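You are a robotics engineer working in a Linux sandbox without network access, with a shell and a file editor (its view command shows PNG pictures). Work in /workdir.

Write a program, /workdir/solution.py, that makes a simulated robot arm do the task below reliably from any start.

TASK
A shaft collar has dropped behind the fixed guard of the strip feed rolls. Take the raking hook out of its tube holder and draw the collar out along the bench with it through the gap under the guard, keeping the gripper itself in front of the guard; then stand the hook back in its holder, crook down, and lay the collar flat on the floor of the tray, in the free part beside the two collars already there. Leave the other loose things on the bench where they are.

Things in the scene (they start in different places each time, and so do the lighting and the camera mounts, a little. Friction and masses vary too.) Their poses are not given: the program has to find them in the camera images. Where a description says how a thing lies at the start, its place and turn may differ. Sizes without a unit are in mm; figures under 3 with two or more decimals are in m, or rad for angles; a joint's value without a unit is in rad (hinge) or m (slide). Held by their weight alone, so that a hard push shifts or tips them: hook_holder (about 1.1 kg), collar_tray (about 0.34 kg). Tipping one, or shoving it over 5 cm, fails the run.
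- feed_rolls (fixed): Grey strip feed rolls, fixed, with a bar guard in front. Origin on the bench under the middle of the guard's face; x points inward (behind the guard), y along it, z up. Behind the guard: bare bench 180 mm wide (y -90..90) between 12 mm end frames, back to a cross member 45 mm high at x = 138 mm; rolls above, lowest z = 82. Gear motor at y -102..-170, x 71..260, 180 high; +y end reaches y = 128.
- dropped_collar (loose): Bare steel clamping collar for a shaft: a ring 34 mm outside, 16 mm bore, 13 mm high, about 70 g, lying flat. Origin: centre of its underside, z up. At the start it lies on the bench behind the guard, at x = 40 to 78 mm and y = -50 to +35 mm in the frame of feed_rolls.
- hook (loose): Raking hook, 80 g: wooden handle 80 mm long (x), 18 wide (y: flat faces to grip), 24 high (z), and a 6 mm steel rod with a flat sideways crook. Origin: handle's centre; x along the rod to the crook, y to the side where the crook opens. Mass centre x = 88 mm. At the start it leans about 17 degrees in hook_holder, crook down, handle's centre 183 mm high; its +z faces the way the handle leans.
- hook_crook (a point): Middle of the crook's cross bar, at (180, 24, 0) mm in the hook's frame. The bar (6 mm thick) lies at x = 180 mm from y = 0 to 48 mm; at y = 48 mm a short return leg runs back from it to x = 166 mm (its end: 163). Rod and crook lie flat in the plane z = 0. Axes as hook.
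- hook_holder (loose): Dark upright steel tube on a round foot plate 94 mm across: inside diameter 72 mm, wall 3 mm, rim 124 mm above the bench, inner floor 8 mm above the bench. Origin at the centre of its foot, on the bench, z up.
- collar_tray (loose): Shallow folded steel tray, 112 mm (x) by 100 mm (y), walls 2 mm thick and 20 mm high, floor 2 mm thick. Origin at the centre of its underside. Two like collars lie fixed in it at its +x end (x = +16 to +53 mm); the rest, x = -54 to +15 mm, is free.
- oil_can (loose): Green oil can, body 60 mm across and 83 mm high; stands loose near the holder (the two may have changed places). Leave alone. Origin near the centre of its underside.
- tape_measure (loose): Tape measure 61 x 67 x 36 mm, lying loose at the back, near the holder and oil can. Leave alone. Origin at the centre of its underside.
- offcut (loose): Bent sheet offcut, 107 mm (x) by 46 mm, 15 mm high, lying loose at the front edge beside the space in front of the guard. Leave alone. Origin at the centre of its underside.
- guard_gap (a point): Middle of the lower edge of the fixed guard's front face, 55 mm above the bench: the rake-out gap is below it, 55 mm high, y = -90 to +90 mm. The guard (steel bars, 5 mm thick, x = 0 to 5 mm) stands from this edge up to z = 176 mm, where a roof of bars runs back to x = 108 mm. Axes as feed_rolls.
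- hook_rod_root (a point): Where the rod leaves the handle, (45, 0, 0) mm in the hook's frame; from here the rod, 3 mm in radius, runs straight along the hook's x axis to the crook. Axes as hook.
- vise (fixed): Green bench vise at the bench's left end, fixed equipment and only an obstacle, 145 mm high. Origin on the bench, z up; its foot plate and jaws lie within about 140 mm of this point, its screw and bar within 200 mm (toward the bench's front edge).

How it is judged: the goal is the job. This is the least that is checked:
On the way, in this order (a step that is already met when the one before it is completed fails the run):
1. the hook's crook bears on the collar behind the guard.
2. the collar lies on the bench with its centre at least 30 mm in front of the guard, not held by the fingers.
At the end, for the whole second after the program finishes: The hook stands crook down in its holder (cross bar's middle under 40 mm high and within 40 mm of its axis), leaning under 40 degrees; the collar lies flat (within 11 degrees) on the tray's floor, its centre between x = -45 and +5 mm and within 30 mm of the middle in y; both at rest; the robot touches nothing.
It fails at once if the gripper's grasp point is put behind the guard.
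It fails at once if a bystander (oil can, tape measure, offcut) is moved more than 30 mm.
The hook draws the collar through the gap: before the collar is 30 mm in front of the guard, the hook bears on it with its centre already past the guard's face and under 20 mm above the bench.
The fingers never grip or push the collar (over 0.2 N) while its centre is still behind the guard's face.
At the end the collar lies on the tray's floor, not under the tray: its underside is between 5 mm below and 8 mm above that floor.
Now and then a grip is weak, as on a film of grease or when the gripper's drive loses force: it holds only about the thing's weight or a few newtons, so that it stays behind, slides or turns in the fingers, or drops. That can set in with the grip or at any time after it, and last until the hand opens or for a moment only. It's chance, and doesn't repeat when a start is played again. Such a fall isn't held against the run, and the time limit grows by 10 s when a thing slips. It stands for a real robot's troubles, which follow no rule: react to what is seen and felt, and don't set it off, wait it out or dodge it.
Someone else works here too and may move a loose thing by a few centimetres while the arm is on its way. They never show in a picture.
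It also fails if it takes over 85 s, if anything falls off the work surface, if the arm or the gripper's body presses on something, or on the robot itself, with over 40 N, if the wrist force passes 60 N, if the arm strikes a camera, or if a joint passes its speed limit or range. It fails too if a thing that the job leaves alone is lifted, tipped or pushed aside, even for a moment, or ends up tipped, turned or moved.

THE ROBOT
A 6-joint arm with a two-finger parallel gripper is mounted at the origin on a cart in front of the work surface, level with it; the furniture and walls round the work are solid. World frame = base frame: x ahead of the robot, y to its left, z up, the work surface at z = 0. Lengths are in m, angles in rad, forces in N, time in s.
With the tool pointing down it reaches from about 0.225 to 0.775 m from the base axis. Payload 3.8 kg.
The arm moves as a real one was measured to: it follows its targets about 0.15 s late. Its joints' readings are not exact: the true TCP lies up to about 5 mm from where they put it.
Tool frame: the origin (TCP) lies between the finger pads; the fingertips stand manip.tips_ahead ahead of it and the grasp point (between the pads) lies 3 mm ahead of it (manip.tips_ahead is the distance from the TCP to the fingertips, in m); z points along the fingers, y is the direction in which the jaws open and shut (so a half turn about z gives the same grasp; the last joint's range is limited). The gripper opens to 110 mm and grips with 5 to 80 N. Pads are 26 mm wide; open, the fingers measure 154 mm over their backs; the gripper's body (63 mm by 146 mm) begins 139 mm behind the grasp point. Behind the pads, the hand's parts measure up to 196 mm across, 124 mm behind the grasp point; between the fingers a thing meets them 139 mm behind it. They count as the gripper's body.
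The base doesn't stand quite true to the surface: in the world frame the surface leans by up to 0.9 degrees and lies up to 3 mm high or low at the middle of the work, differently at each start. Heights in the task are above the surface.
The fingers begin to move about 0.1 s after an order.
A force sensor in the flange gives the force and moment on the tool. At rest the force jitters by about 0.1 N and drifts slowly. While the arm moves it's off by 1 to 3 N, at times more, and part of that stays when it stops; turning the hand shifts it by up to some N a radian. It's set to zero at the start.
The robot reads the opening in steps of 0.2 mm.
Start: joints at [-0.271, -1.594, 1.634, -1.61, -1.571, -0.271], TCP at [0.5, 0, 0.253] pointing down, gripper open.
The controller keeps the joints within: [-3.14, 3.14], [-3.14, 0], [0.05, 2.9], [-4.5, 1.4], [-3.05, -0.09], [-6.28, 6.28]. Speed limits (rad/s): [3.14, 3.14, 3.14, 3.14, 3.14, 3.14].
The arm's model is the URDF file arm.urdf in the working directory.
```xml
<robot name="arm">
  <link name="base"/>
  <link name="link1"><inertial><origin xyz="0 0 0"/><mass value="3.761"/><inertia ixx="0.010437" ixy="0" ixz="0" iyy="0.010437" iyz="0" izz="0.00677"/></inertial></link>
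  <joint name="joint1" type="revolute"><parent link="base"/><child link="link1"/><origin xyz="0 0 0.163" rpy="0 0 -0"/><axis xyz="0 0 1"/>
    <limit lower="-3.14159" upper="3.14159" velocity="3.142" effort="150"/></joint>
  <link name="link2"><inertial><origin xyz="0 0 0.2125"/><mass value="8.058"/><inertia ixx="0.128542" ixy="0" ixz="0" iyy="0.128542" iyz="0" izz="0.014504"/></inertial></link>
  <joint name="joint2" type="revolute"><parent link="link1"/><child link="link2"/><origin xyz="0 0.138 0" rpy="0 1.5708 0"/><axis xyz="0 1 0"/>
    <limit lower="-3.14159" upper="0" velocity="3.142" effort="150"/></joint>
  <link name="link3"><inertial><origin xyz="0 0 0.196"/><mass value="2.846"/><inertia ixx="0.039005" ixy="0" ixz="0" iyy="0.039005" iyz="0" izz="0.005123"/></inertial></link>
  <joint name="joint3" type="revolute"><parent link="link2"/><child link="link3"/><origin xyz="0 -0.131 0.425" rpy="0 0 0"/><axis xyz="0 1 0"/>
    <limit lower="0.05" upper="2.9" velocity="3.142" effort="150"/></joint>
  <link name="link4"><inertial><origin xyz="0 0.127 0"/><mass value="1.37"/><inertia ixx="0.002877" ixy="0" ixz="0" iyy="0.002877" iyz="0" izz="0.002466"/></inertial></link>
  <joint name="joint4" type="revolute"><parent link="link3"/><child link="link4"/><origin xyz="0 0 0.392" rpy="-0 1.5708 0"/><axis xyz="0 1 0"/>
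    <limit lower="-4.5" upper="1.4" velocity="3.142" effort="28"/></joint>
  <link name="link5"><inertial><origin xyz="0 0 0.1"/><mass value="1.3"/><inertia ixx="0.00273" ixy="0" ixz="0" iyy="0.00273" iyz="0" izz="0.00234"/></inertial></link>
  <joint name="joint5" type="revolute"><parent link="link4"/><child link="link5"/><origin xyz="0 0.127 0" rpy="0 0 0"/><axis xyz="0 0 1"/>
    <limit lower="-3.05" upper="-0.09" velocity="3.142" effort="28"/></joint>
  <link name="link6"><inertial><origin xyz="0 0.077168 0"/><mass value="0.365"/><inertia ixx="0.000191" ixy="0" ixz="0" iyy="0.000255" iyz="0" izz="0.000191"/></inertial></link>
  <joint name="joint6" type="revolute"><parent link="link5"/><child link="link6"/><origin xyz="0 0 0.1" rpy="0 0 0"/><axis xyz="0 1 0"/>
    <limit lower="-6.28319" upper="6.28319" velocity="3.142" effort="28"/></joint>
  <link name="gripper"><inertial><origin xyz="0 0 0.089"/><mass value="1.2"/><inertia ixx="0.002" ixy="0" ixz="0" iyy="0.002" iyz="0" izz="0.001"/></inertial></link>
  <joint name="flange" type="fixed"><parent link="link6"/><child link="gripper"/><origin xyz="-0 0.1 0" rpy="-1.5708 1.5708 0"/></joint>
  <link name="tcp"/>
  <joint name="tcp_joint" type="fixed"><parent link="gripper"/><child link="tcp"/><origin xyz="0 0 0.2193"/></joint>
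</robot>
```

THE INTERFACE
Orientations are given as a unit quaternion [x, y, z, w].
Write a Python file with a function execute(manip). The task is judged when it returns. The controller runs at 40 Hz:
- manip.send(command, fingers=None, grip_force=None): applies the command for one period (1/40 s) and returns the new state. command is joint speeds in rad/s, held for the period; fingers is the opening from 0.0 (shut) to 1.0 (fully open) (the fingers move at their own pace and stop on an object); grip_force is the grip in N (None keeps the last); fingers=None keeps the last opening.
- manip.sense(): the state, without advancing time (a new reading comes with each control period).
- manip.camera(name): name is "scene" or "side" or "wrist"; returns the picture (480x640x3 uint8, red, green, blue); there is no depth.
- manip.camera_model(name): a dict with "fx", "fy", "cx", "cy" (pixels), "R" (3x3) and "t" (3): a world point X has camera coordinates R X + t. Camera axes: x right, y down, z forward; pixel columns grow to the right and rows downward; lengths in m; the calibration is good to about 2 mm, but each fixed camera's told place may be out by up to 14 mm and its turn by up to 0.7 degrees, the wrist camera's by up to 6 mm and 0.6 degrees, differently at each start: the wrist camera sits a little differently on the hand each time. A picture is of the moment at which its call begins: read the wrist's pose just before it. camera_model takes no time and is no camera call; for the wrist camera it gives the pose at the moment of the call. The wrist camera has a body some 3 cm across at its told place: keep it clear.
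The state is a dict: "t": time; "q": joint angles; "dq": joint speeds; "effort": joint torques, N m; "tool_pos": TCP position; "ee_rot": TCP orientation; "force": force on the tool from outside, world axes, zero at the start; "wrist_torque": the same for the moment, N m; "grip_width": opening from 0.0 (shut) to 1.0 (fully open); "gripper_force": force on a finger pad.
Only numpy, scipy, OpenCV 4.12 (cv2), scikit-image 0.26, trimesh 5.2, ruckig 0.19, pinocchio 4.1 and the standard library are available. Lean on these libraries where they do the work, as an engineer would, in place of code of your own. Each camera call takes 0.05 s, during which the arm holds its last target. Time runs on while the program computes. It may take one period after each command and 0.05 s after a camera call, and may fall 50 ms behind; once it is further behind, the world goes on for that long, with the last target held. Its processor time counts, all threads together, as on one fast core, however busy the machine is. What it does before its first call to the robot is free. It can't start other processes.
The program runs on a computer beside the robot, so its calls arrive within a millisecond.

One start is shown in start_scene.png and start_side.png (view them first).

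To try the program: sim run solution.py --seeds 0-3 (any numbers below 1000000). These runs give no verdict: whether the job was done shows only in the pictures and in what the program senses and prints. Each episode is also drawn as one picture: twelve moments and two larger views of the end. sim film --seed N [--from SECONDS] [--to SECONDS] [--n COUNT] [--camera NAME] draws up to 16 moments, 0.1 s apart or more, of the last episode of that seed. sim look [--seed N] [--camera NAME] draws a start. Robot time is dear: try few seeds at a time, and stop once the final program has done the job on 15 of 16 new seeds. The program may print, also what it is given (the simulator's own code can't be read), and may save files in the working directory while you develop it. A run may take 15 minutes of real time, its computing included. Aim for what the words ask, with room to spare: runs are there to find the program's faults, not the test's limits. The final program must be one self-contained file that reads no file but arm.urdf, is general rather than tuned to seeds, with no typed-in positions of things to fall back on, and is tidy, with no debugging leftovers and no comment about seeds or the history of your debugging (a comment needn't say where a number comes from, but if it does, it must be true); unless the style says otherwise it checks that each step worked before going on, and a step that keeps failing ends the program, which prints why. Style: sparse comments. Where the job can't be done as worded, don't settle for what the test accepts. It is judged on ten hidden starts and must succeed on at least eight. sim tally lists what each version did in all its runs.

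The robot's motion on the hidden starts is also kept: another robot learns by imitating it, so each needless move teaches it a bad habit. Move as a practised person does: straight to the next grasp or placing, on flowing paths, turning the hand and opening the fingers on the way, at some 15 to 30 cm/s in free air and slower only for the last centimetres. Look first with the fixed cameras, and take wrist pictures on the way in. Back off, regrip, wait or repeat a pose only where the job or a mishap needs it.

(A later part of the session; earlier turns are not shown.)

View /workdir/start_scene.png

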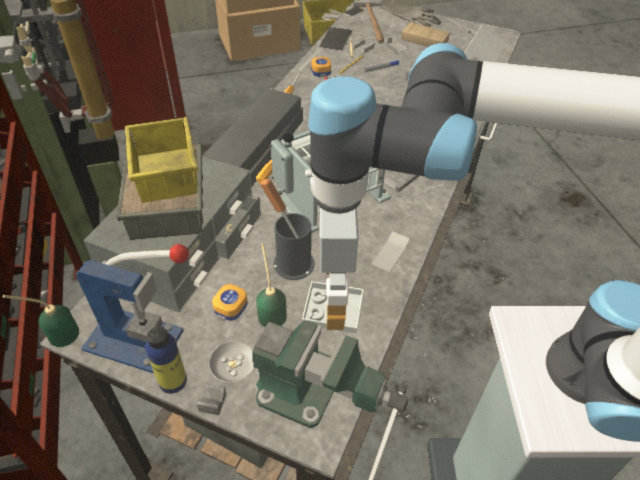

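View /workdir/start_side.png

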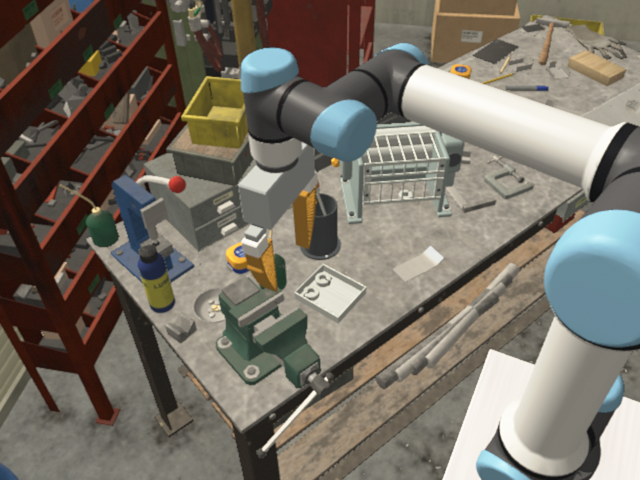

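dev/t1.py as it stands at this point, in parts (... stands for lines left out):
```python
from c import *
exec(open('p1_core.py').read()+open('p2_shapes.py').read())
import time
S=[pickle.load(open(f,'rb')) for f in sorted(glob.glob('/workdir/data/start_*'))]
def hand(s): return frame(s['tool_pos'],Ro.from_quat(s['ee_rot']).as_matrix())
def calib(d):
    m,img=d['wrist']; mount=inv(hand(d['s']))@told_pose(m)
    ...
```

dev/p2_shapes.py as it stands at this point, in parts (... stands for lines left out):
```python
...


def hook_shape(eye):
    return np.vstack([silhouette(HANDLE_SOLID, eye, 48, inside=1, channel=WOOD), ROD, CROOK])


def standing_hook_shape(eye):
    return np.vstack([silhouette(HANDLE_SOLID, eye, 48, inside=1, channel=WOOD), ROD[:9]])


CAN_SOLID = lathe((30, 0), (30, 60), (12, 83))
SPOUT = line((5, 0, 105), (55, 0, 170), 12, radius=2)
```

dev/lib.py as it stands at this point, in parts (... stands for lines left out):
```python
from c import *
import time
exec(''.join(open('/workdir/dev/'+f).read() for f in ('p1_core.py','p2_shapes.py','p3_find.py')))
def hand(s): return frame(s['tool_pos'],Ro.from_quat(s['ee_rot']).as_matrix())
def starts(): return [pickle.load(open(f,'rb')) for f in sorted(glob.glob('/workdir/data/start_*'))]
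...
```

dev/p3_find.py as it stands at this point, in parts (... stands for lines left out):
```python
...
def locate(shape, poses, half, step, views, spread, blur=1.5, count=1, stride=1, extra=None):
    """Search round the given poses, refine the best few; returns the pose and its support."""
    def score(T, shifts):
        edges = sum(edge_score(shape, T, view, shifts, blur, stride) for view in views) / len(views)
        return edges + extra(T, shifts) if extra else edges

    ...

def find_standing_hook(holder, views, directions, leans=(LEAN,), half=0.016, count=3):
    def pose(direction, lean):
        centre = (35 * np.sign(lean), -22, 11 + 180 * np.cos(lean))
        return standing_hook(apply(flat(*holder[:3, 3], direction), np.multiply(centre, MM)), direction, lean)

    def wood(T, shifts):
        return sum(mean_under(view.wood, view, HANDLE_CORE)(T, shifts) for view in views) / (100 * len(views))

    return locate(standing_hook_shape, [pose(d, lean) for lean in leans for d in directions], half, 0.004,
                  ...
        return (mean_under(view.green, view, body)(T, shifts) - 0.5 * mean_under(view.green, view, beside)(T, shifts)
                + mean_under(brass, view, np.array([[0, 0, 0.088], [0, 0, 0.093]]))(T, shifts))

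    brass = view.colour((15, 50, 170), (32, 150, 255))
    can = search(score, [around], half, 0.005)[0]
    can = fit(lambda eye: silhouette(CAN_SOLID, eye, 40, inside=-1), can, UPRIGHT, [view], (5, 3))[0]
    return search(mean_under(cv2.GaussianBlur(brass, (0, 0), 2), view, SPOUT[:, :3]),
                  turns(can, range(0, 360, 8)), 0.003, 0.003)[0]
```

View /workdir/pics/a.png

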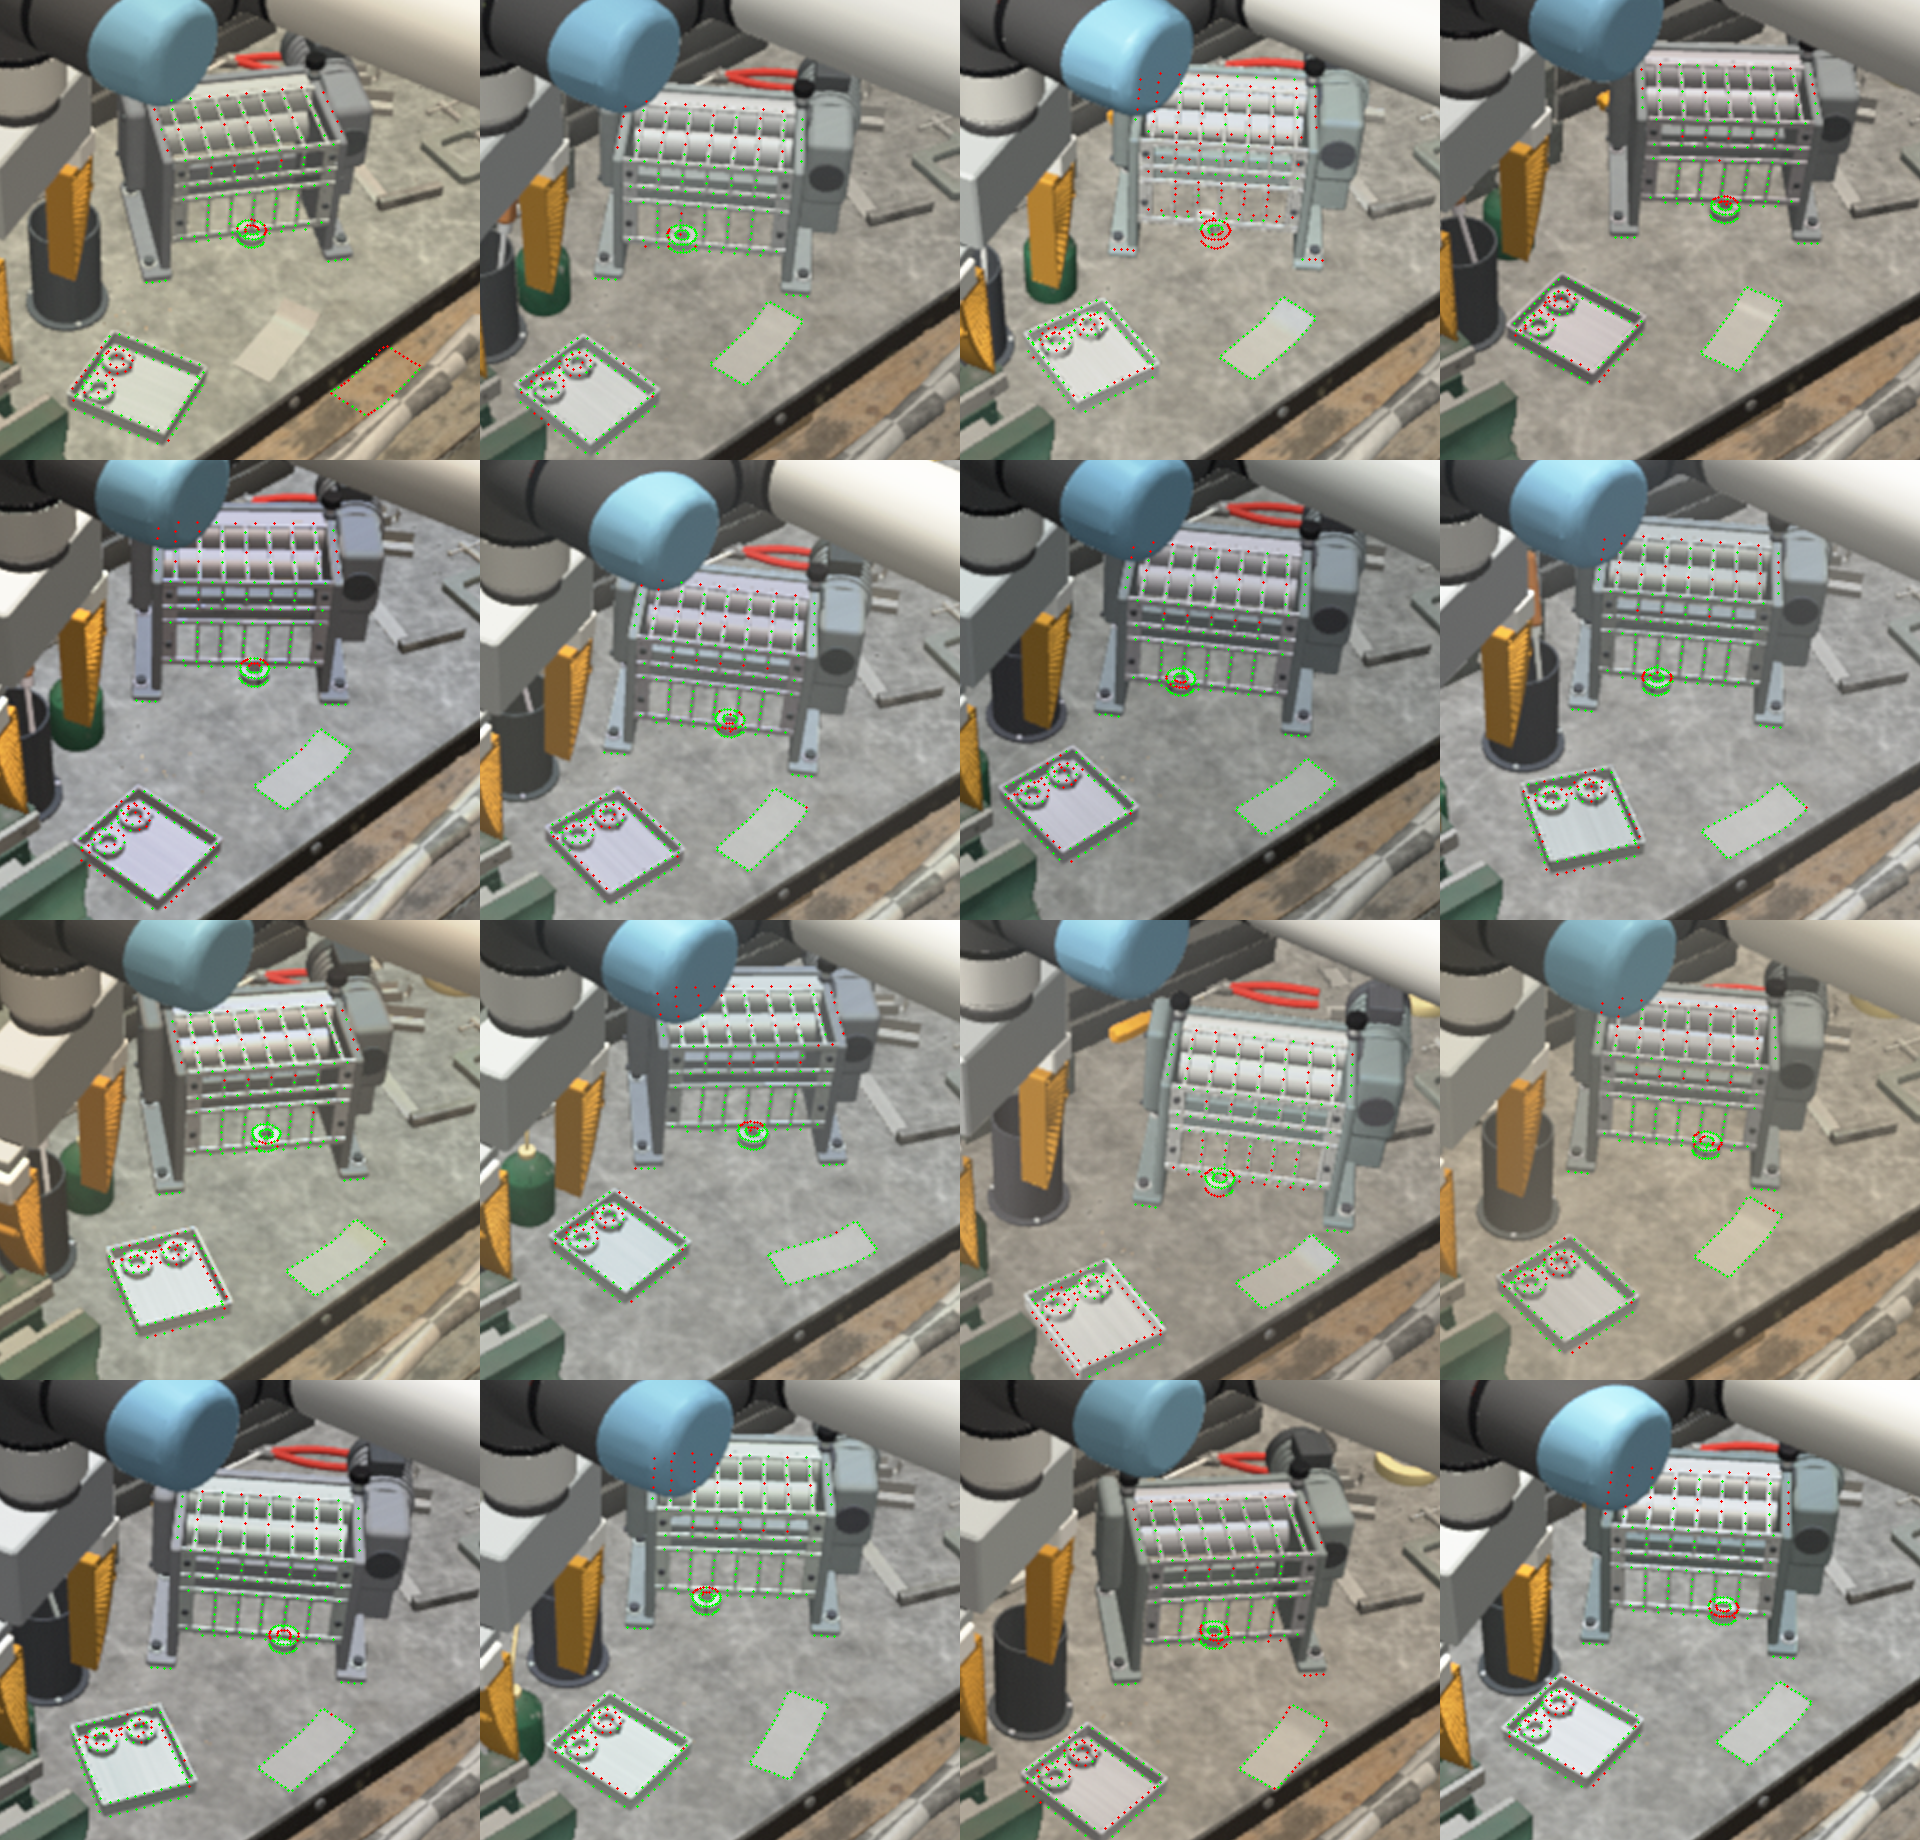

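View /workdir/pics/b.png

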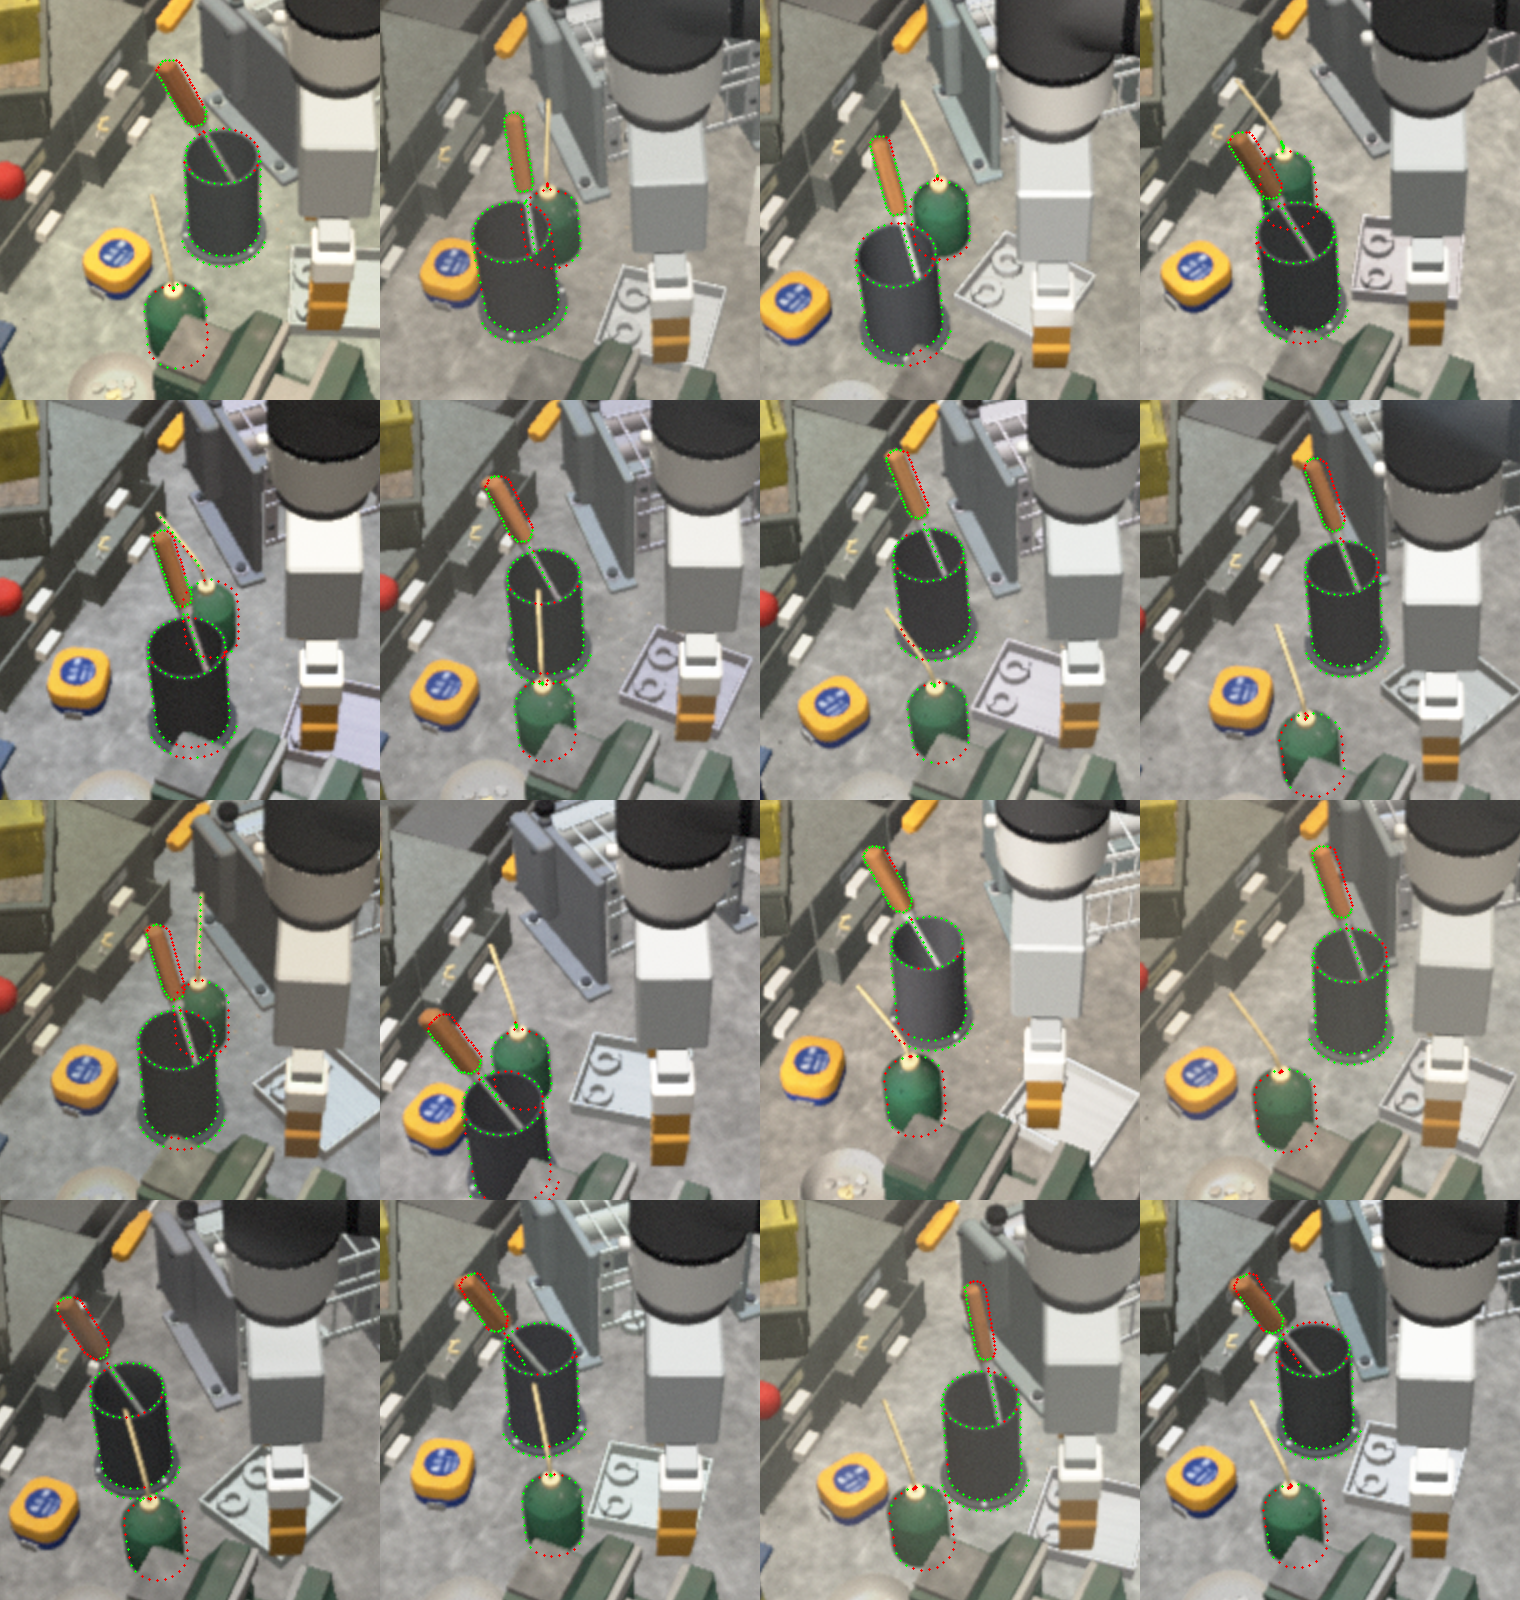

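```bash
cd /workdir/dev; python - <<'E'
import re
s=open('p1_core.py').read()
s=s.replace('''from functools import cached_property
''','''import time
from functools import cached_property
''')
s=s.replace('''    """A step that could not be completed."""
''','''    """A step that could not be completed."""


class Mishap(Exception):
    """Something slipped or was hit; the step is taken up again from what is seen."""


class Pacer:
    """Lets long computations hand control periods to the arm, so that it keeps moving."""

    def __init__(self):
        self.step, self.since = None, 0.0

    def reset(self):
        self.since = time.process_time()

    def __call__(self):
        if self.step and time.process_time() - self.since > 0.7 * DT:
            self.step()


pace = Pacer()
''')
s=s.replace('''        return 100 * self.colour((5, 110, 30), (15, 225, 255))
''','''        return self.colour((4, 80, 30), (16, 225, 255))

    @cached_property
    def redness(self):
        red, green, _ = cv2.split(cv2.GaussianBlur(self.image, (0, 0), 0.6).astype(np.float32))
        return (400 * (red - green) / (red + green + 20)).clip(0, 120)
''').replace('("grey", "wood", "orange")','("grey", "redness", "orange")').replace('CHANNELS = GREY, WOOD, ORANGE = 0, 1, 2','GREY, RED, ORANGE = 0, 1, 2')
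s=s.replace('''        for view in views:
            rows = shape(apply''','''        for view in views:
            pace()
            rows = shape(apply''')
s=s.replace('''    scores = np.array([score(T, shifts) for T in poses])
''','''    scores = np.empty((len(poses), *shifts.shape[:2]))
    for k, T in enumerate(poses):
        pace()
        scores[k] = score(T, shifts)
''')
open('p1_core.py','w').write(s)
s=open('p2_shapes.py').read().replace('channel=WOOD','channel=RED')
s=s.replace("SPOUT = line((5, 0, 105), (55, 0, 170), 12, radius=2)","SPOUT = line((5, 0, 110), (55, 0, 170), 12, radius=2)")
s=s.rstrip()+'''


def cloud(xs, ys, zs, step=16):
    """Points on the faces of a box."""
    points = box(*(np.linspace(a, b, 2 + int((b - a) / step)) for a, b in (xs, ys, zs)))
    return points[(np.isclose(points, points[0]) | np.isclose(points, points[-1])).any(axis=1)]


def sheet(xs, ys, zs, step=16):
    return box(*(np.linspace(a, b, 1 + int(np.ceil((b - a) / step))) for a, b in (xs, ys, zs)))


BAY_POINTS = np.vstack([sheet((-3, 138), (y, y), (5, 45), 12) for y in (-90, 90)]
                       + [sheet((138, 138), (-90, 90), (5, 45))])
OBSTACLE_POINTS = {
    "rolls": np.vstack([sheet((0, 0), (-102, 102), (55, 176)), sheet((0, 160), (-102, 102), (176, 176), 20),
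                        sheet((71, 260), (-170, -102), (180, 180), 25), box((110, 140), (-105, 105), (215,))]
                       + [sheet((-3, -3), ys, (8, 8), 12) for ys in ((-126, -90), (90, 126))]
                       + [sheet((0, 140), (y, y), (10, 176), 20) for y in (-102, 102)]),
    "holder": lathe((47, 8), *[(39, z) for z in (35, 65, 95, 124)]) * MM,
    "can": np.vstack([lathe((30, 10), (30, 35), (30, 62), (12, 90)) * MM, SPOUT[:, :3], [(0.06, 0, 0.176)]]),
    "tray": np.vstack([sheet((-56, 56), (y, y), (20, 20), 10) for y in (-50, 50)]
                      + [sheet((x, x), (-50, 50), (20, 20), 10) for x in (-56, 56)]),
    "offcut": np.vstack([OFFCUT_OUTLINE[:, :3] * [1, 1, 0], OFFCUT_OUTLINE[:, :3] + 2 * MM * EZ]),
    "hook": np.vstack([sheet((-40, 40), (-9, 9), (-12, 12), 20), ROD[:, :3], CROOK[::3, :3]]),
}
HOOK_BOXES = np.array([[(-40, -9, -12), (45, 9, 12)], [(45, -3, -3), (183, 3, 3)], [(163, -3, -3), (183, 51, 3)]]) * MM
COLLAR_BOXES = np.array([[(-15, -15, 0), (15, 15, 13)]]) * MM


def hand_boxes(opening):
    """Fingers, body, wrist and camera as boxes in the tool frame."""
    half = opening / 2
    slabs = ((13, half + 5, 14, 22), (13, half + 14, -2, 14), (13, half + 26, -28, -2), (16, half + 43, -136, -28),
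             (32, 73, -220, -136), (45, 45, -320, -220))
    return np.array([[(-x, -y, z0), (x, y, z1)] for x, y, z0, z1 in slabs] + [[(-106, -20, -220), (-66, 20, -180)]]) * MM


'''
s=re.sub(r'def cloud.*?\n\n\n','',s,flags=re.S).replace('sheet(','lattice(')
open('p2_shapes.py','w').write(s)
s=open('p3_find.py').read()
s=s.replace("/ (100 * len(views))","/ len(views)")
i=s.index('    brass = view.colour')
s=s[:i]+'''    brass = view.colour((15, 50, 170), (32, 150, 255))
    can = search(score, [around], half, 0.005)[0]
    can = fit(lambda eye: silhouette(CAN_SOLID, eye, 40, inside=-1), can, UPRIGHT, [view], (5, 3))[0]
    red, _, blue = cv2.split(view.image.astype(np.float32))
    streaks = cv2.morphologyEx(red - 0.6 * blue, cv2.MORPH_TOPHAT, np.ones((5, 5))).clip(0, 40)
    cv2.circle(streaks, np.round(view.project(apply(can, 0.09 * EZ))).astype(int), 9, 0, -1)
    return search(mean_under(cv2.GaussianBlur(streaks, (0, 0), 1.2), view, SPOUT[3:, :3]),
                  turns(can, range(0, 360, 6)), 0.003, 0.003)[0]


def survey(wrist, side, scene):
    """First poses of everything. The fixed cameras are shifted to agree with the wrist camera."""
    middle, extent = flat(*WORKSPACE[0]), WORKSPACE[1]
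    rough = require(locate(tray_shape, turns(middle, range(0, 360, 10)), extent, 0.008, [side], ON_BENCH, 2, 4, 3),
                    0.4, "tray")
    tray, support = locate(tray_shape, turns(rough, (-4, 0, 4)), 0.04, 0.004, [wrist], ON_BENCH, 2, 3)
    tray = tray if support > 0.4 else rough
    side.pose = frame(tray[:3, 3] - rough[:3, 3]) @ side.pose

    facing = azimuth(middle[:3, 3] - side.eye) / DEG
    options = search(lambda T, shifts: edge_score(rolls_shape, T, side, shifts, 1.5, 3),
                     turns(middle, facing + np.arange(-30, 31, 5)), extent, 0.008, 2)
    rolls = require(max((locate(rolls_shape, turns(T, range(-6, 7, 3)), 0.03, 0.003, [side], ON_BENCH, 0.8, 4)
                         for T in options), key=lambda found: found[1]), 0.4, "feed rolls")

    def known_things(T, shifts):
        return edge_score(tray_shape, tray, scene, shifts, 1) + edge_score(rolls_shape, rolls, scene, shifts, 1)

    scene.pose = inv(search(known_things, [np.eye(4)], 0.05, 0.002)[0]) @ scene.pose
    holder = require(find_holder(scene, middle, extent, count=3), 0.35, "holder")
    hook = require(find_standing_hook(holder, [scene], np.arange(0, 360, 12) * DEG, half=0.008), 0.3, "hook")
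    offcut = require(locate(offcut_shape, turns(rolls @ flat(-0.12, -0.05), range(0, 360, 10)), 0.08, 0.005,
                            [side, scene], ON_BENCH, 1.5, 5, 2), 0.3, "offcut")
    side.hide([apply(rolls, solid) for solid in GUARD_SOLIDS[:4]], 1)
    collar = find_collar([side], rolls @ flat(0.06, 0), (0.04, 0.07))[0]
    return dict(tray=tray, rolls=rolls, holder=holder, hook=hook, offcut=offcut, collar=collar,
                can=find_oil_can(scene, holder, 0.2))


'''
s=s.replace("centre = (35 * np.sign(lean), -22,","centre = (47 * np.sign(lean), -20,")
open('p3_find.py','w').write(s)
E
cat > t3.py <<'E'
from lib import *
A=[];B=[];C=[]
for d in starts():
    t=time.time()
    M=mount_of(d); w=wrist(d,M); side=fixed(d,'side'); scene=fixed(d,'scene'); e=scene.eye.copy()
    o=survey(w,side,scene); t=time.time()-t
    globals().update(o); ri=inv(rolls); dd=azimuth(hook[:,2])
    print('tray',ps(tray),np.round((scene.eye-e)*1e3),'rolls',ps(rolls),'hold',ps(holder),'hook',np.round(apply(inv(flat(*holder[:3,3],dd)),hook[:3,3])*1e3),round(dd/DEG),round(np.arccos(-hook[2,0])/DEG),'can',ps(can),'off',ps(ri@offcut),'col',ps(ri@collar),round(t,2))
    A.append(draw(side,[(tray_shape,tray),(rolls_shape,rolls),(offcut_shape,offcut),(collar_shape,collar)],2,(260,110,240,230)))
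    B.append(draw(scene,[(tray_shape,tray),(offcut_shape,offcut),(holder_shape,holder),(standing_hook_shape,hook),(lambda e:np.vstack([SPOUT,silhouette(CAN_SOLID,e,30)]),can)],2,(190,150,240,200)))
    C.append(draw(w,[(tray_shape,tray)],2,(370,100,240,220)))
sheet(A,4,'a');sheet(B,4,'b');sheet(C,4,'c')
E
OMP_NUM_THREADS=1 python t3.py
```

View /workdir/pics/b.png

View /workdir/pics/c.png

```text
tray ( 465 -138  1.7   -2) [ -4. -16.   0.] rolls ( 429 -362 -0.3  -55) hold ( 589 -228 -0.7   -0) hook [ 45. -20. 183.] -14 20 can ( 630  -85 -0.9  -66) off (-119   -4  3.2  -45) col (  52  -17  0.0    0) 1.09
tray ( 497 -131  4.2  -18) [16. -6.  0.] rolls ( 459 -339 -1.3  -71) hold ( 640 -172  0.5    0) hook [ 48. -17. 183.] -84 17 can ( 607 -250  0.4  -96) off ( -89  -70  4.5  -33) col (  68   27 -0.0    0) 0.63
tray ( 519 -173 -0.3  -32) [ 10. -30.   0.] rolls ( 453 -363 -0.7  -71) hold ( 643 -139 -0.6   -0) hook [ 48.  -9. 181.] -74 18 can ( 606 -256 -0.9  -48) off (-108  -61 -4.0  -37) col (  63   16 -0.0    0) 0.59
tray ( 512 -189  0.9   -6) [ 2. -8.  0.] rolls ( 446 -407 -0.7  -63) hold ( 626 -144 -0.4    0) hook [ 45. -24. 182.] -16 19 can ( 647 -282 -0.5  -30) off (-147  -21 -1.6  -30) col (  46  -12  0.1    0) 0.59
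tray ( 464 -118  1.8  -15) [0. 6. 0.] rolls ( 462 -364 -0.8  -67) hold ( 622 -131 -0.3    0) hook [ 51.  -4. 183.] -71 19 can ( 605 -244 -0.2  -24) off (-109  -66  2.7  -44) col (  43  -17  0.1    0) 0.61
tray ( 491 -162  4.2  -23) [14.  4.  0.] rolls ( 462 -337 -0.9  -69) hold ( 644 -212  0.3    0) hook [ 46. -23. 183.] -20 19 can ( 643 -100  0.4  -90) off (-102  -68  4.8  -33) col (  64  -20 -0.0    0) 0.6
tray ( 522 -154  4.4  -23) [-12.  -8.   0.] rolls ( 451 -345  0.8  -71) hold ( 633 -261 -0.1    0) hook [ 49. -14. 182.] -52 19 can ( 621 -113  0.0  -36) off (-104 -101  2.5  -44) col (  61   30  0.0   -0) 0.59
tray ( 487 -191  0.5  -44) [ 18. -14.   0.] rolls ( 471 -392 -0.9  -68) hold ( 600 -268 -0.4   -0) hook [ 42. -27. 183.] -37 18 can ( 626 -105 -0.5  -60) off (-158  -90  3.0  -50) col (  51   26 -0.0   -0) 0.56
tray ( 475 -165  1.8  -46) [-4.  4.  0.] rolls ( 443 -359  0.0  -58) hold ( 626 -148 -0.6    0) hook [ 51.  -4. 181.] -70 19 can ( 612 -253 -0.4  -90) off (-127  -58  1.6  -58) col (  74  -18 -0.1    0) 0.56
tray ( 524 -207  2.2  -14) [ 12. -16.   0.] rolls ( 471 -394 -1.1  -57) hold ( 650  -96 -0.6    0) hook [ 52. -13. 182.] -18 20 can ( 640 -211 -0.8  -60) off (-146  -70  2.3  -72) col (  42  -20  0.1    0) 0.56
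tray ( 471 -116  2.1  -30) [14.  6.  0.] rolls ( 406 -336 -0.6  -71) hold ( 627 -241 -0.6    0) hook [ 47. -19. 182.] -18 20 can ( 636 -114 -0.8  -30) off ( -82  -56  1.8  -45) col (  47   30  0.0   -0) 0.63
tray ( 484 -150  2.5  -22) [  6. -16.   0.] rolls ( 464 -373 -0.8  -68) hold ( 593 -243 -0.1   -0) hook [ 43. -23. 184.] -37 18 can ( 649 -115 -0.3  -30) off ( -91  -78  3.5  -33) col (  58  -39 -0.0   -0) 0.53
tray ( 503 -153  0.7  -43) [ 6. -4.  0.] rolls ( 444 -343 -0.4  -68) hold ( 647 -228 -0.7    0) hook [ 47. -20. 182.] -18 20 can ( 623 -106 -0.7  -72) off (-116  -58  1.6  -39) col (  55  -30  0.1   -0) 0.51
tray ( 510 -166  4.1  -12) [12. -6.  0.] rolls ( 482 -397 -0.1  -66) hold ( 627 -273 -0.3    0) hook [ 45. -27. 184.] 25 19 can ( 609 -128 -0.4  -72) off (-166  -60  3.8  -24) col (  43   29  0.1    0) 0.56
tray ( 477 -126  1.7  -16) [  2. -22.   0.] rolls ( 426 -343 -0.7  -57) hold ( 587 -196 -0.6    0) hook [ 48.  -8. 182.] -80 18 can ( 646 -107 -1.0  -60) off (-117  -48  1.8  -43) col (  67   -2 -0.1   -0) 0.54
tray ( 523 -194  0.5  -11) [ 14. -14.   0.] rolls ( 462 -368 -1.6  -71) hold ( 622 -264 -0.3   -0) hook [ 45. -25. 184.] 25 18 can ( 632 -114 -0.6  -48) off (-109  -87  1.2  -38) col (  61  -36  0.0   -0) 0.54
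```

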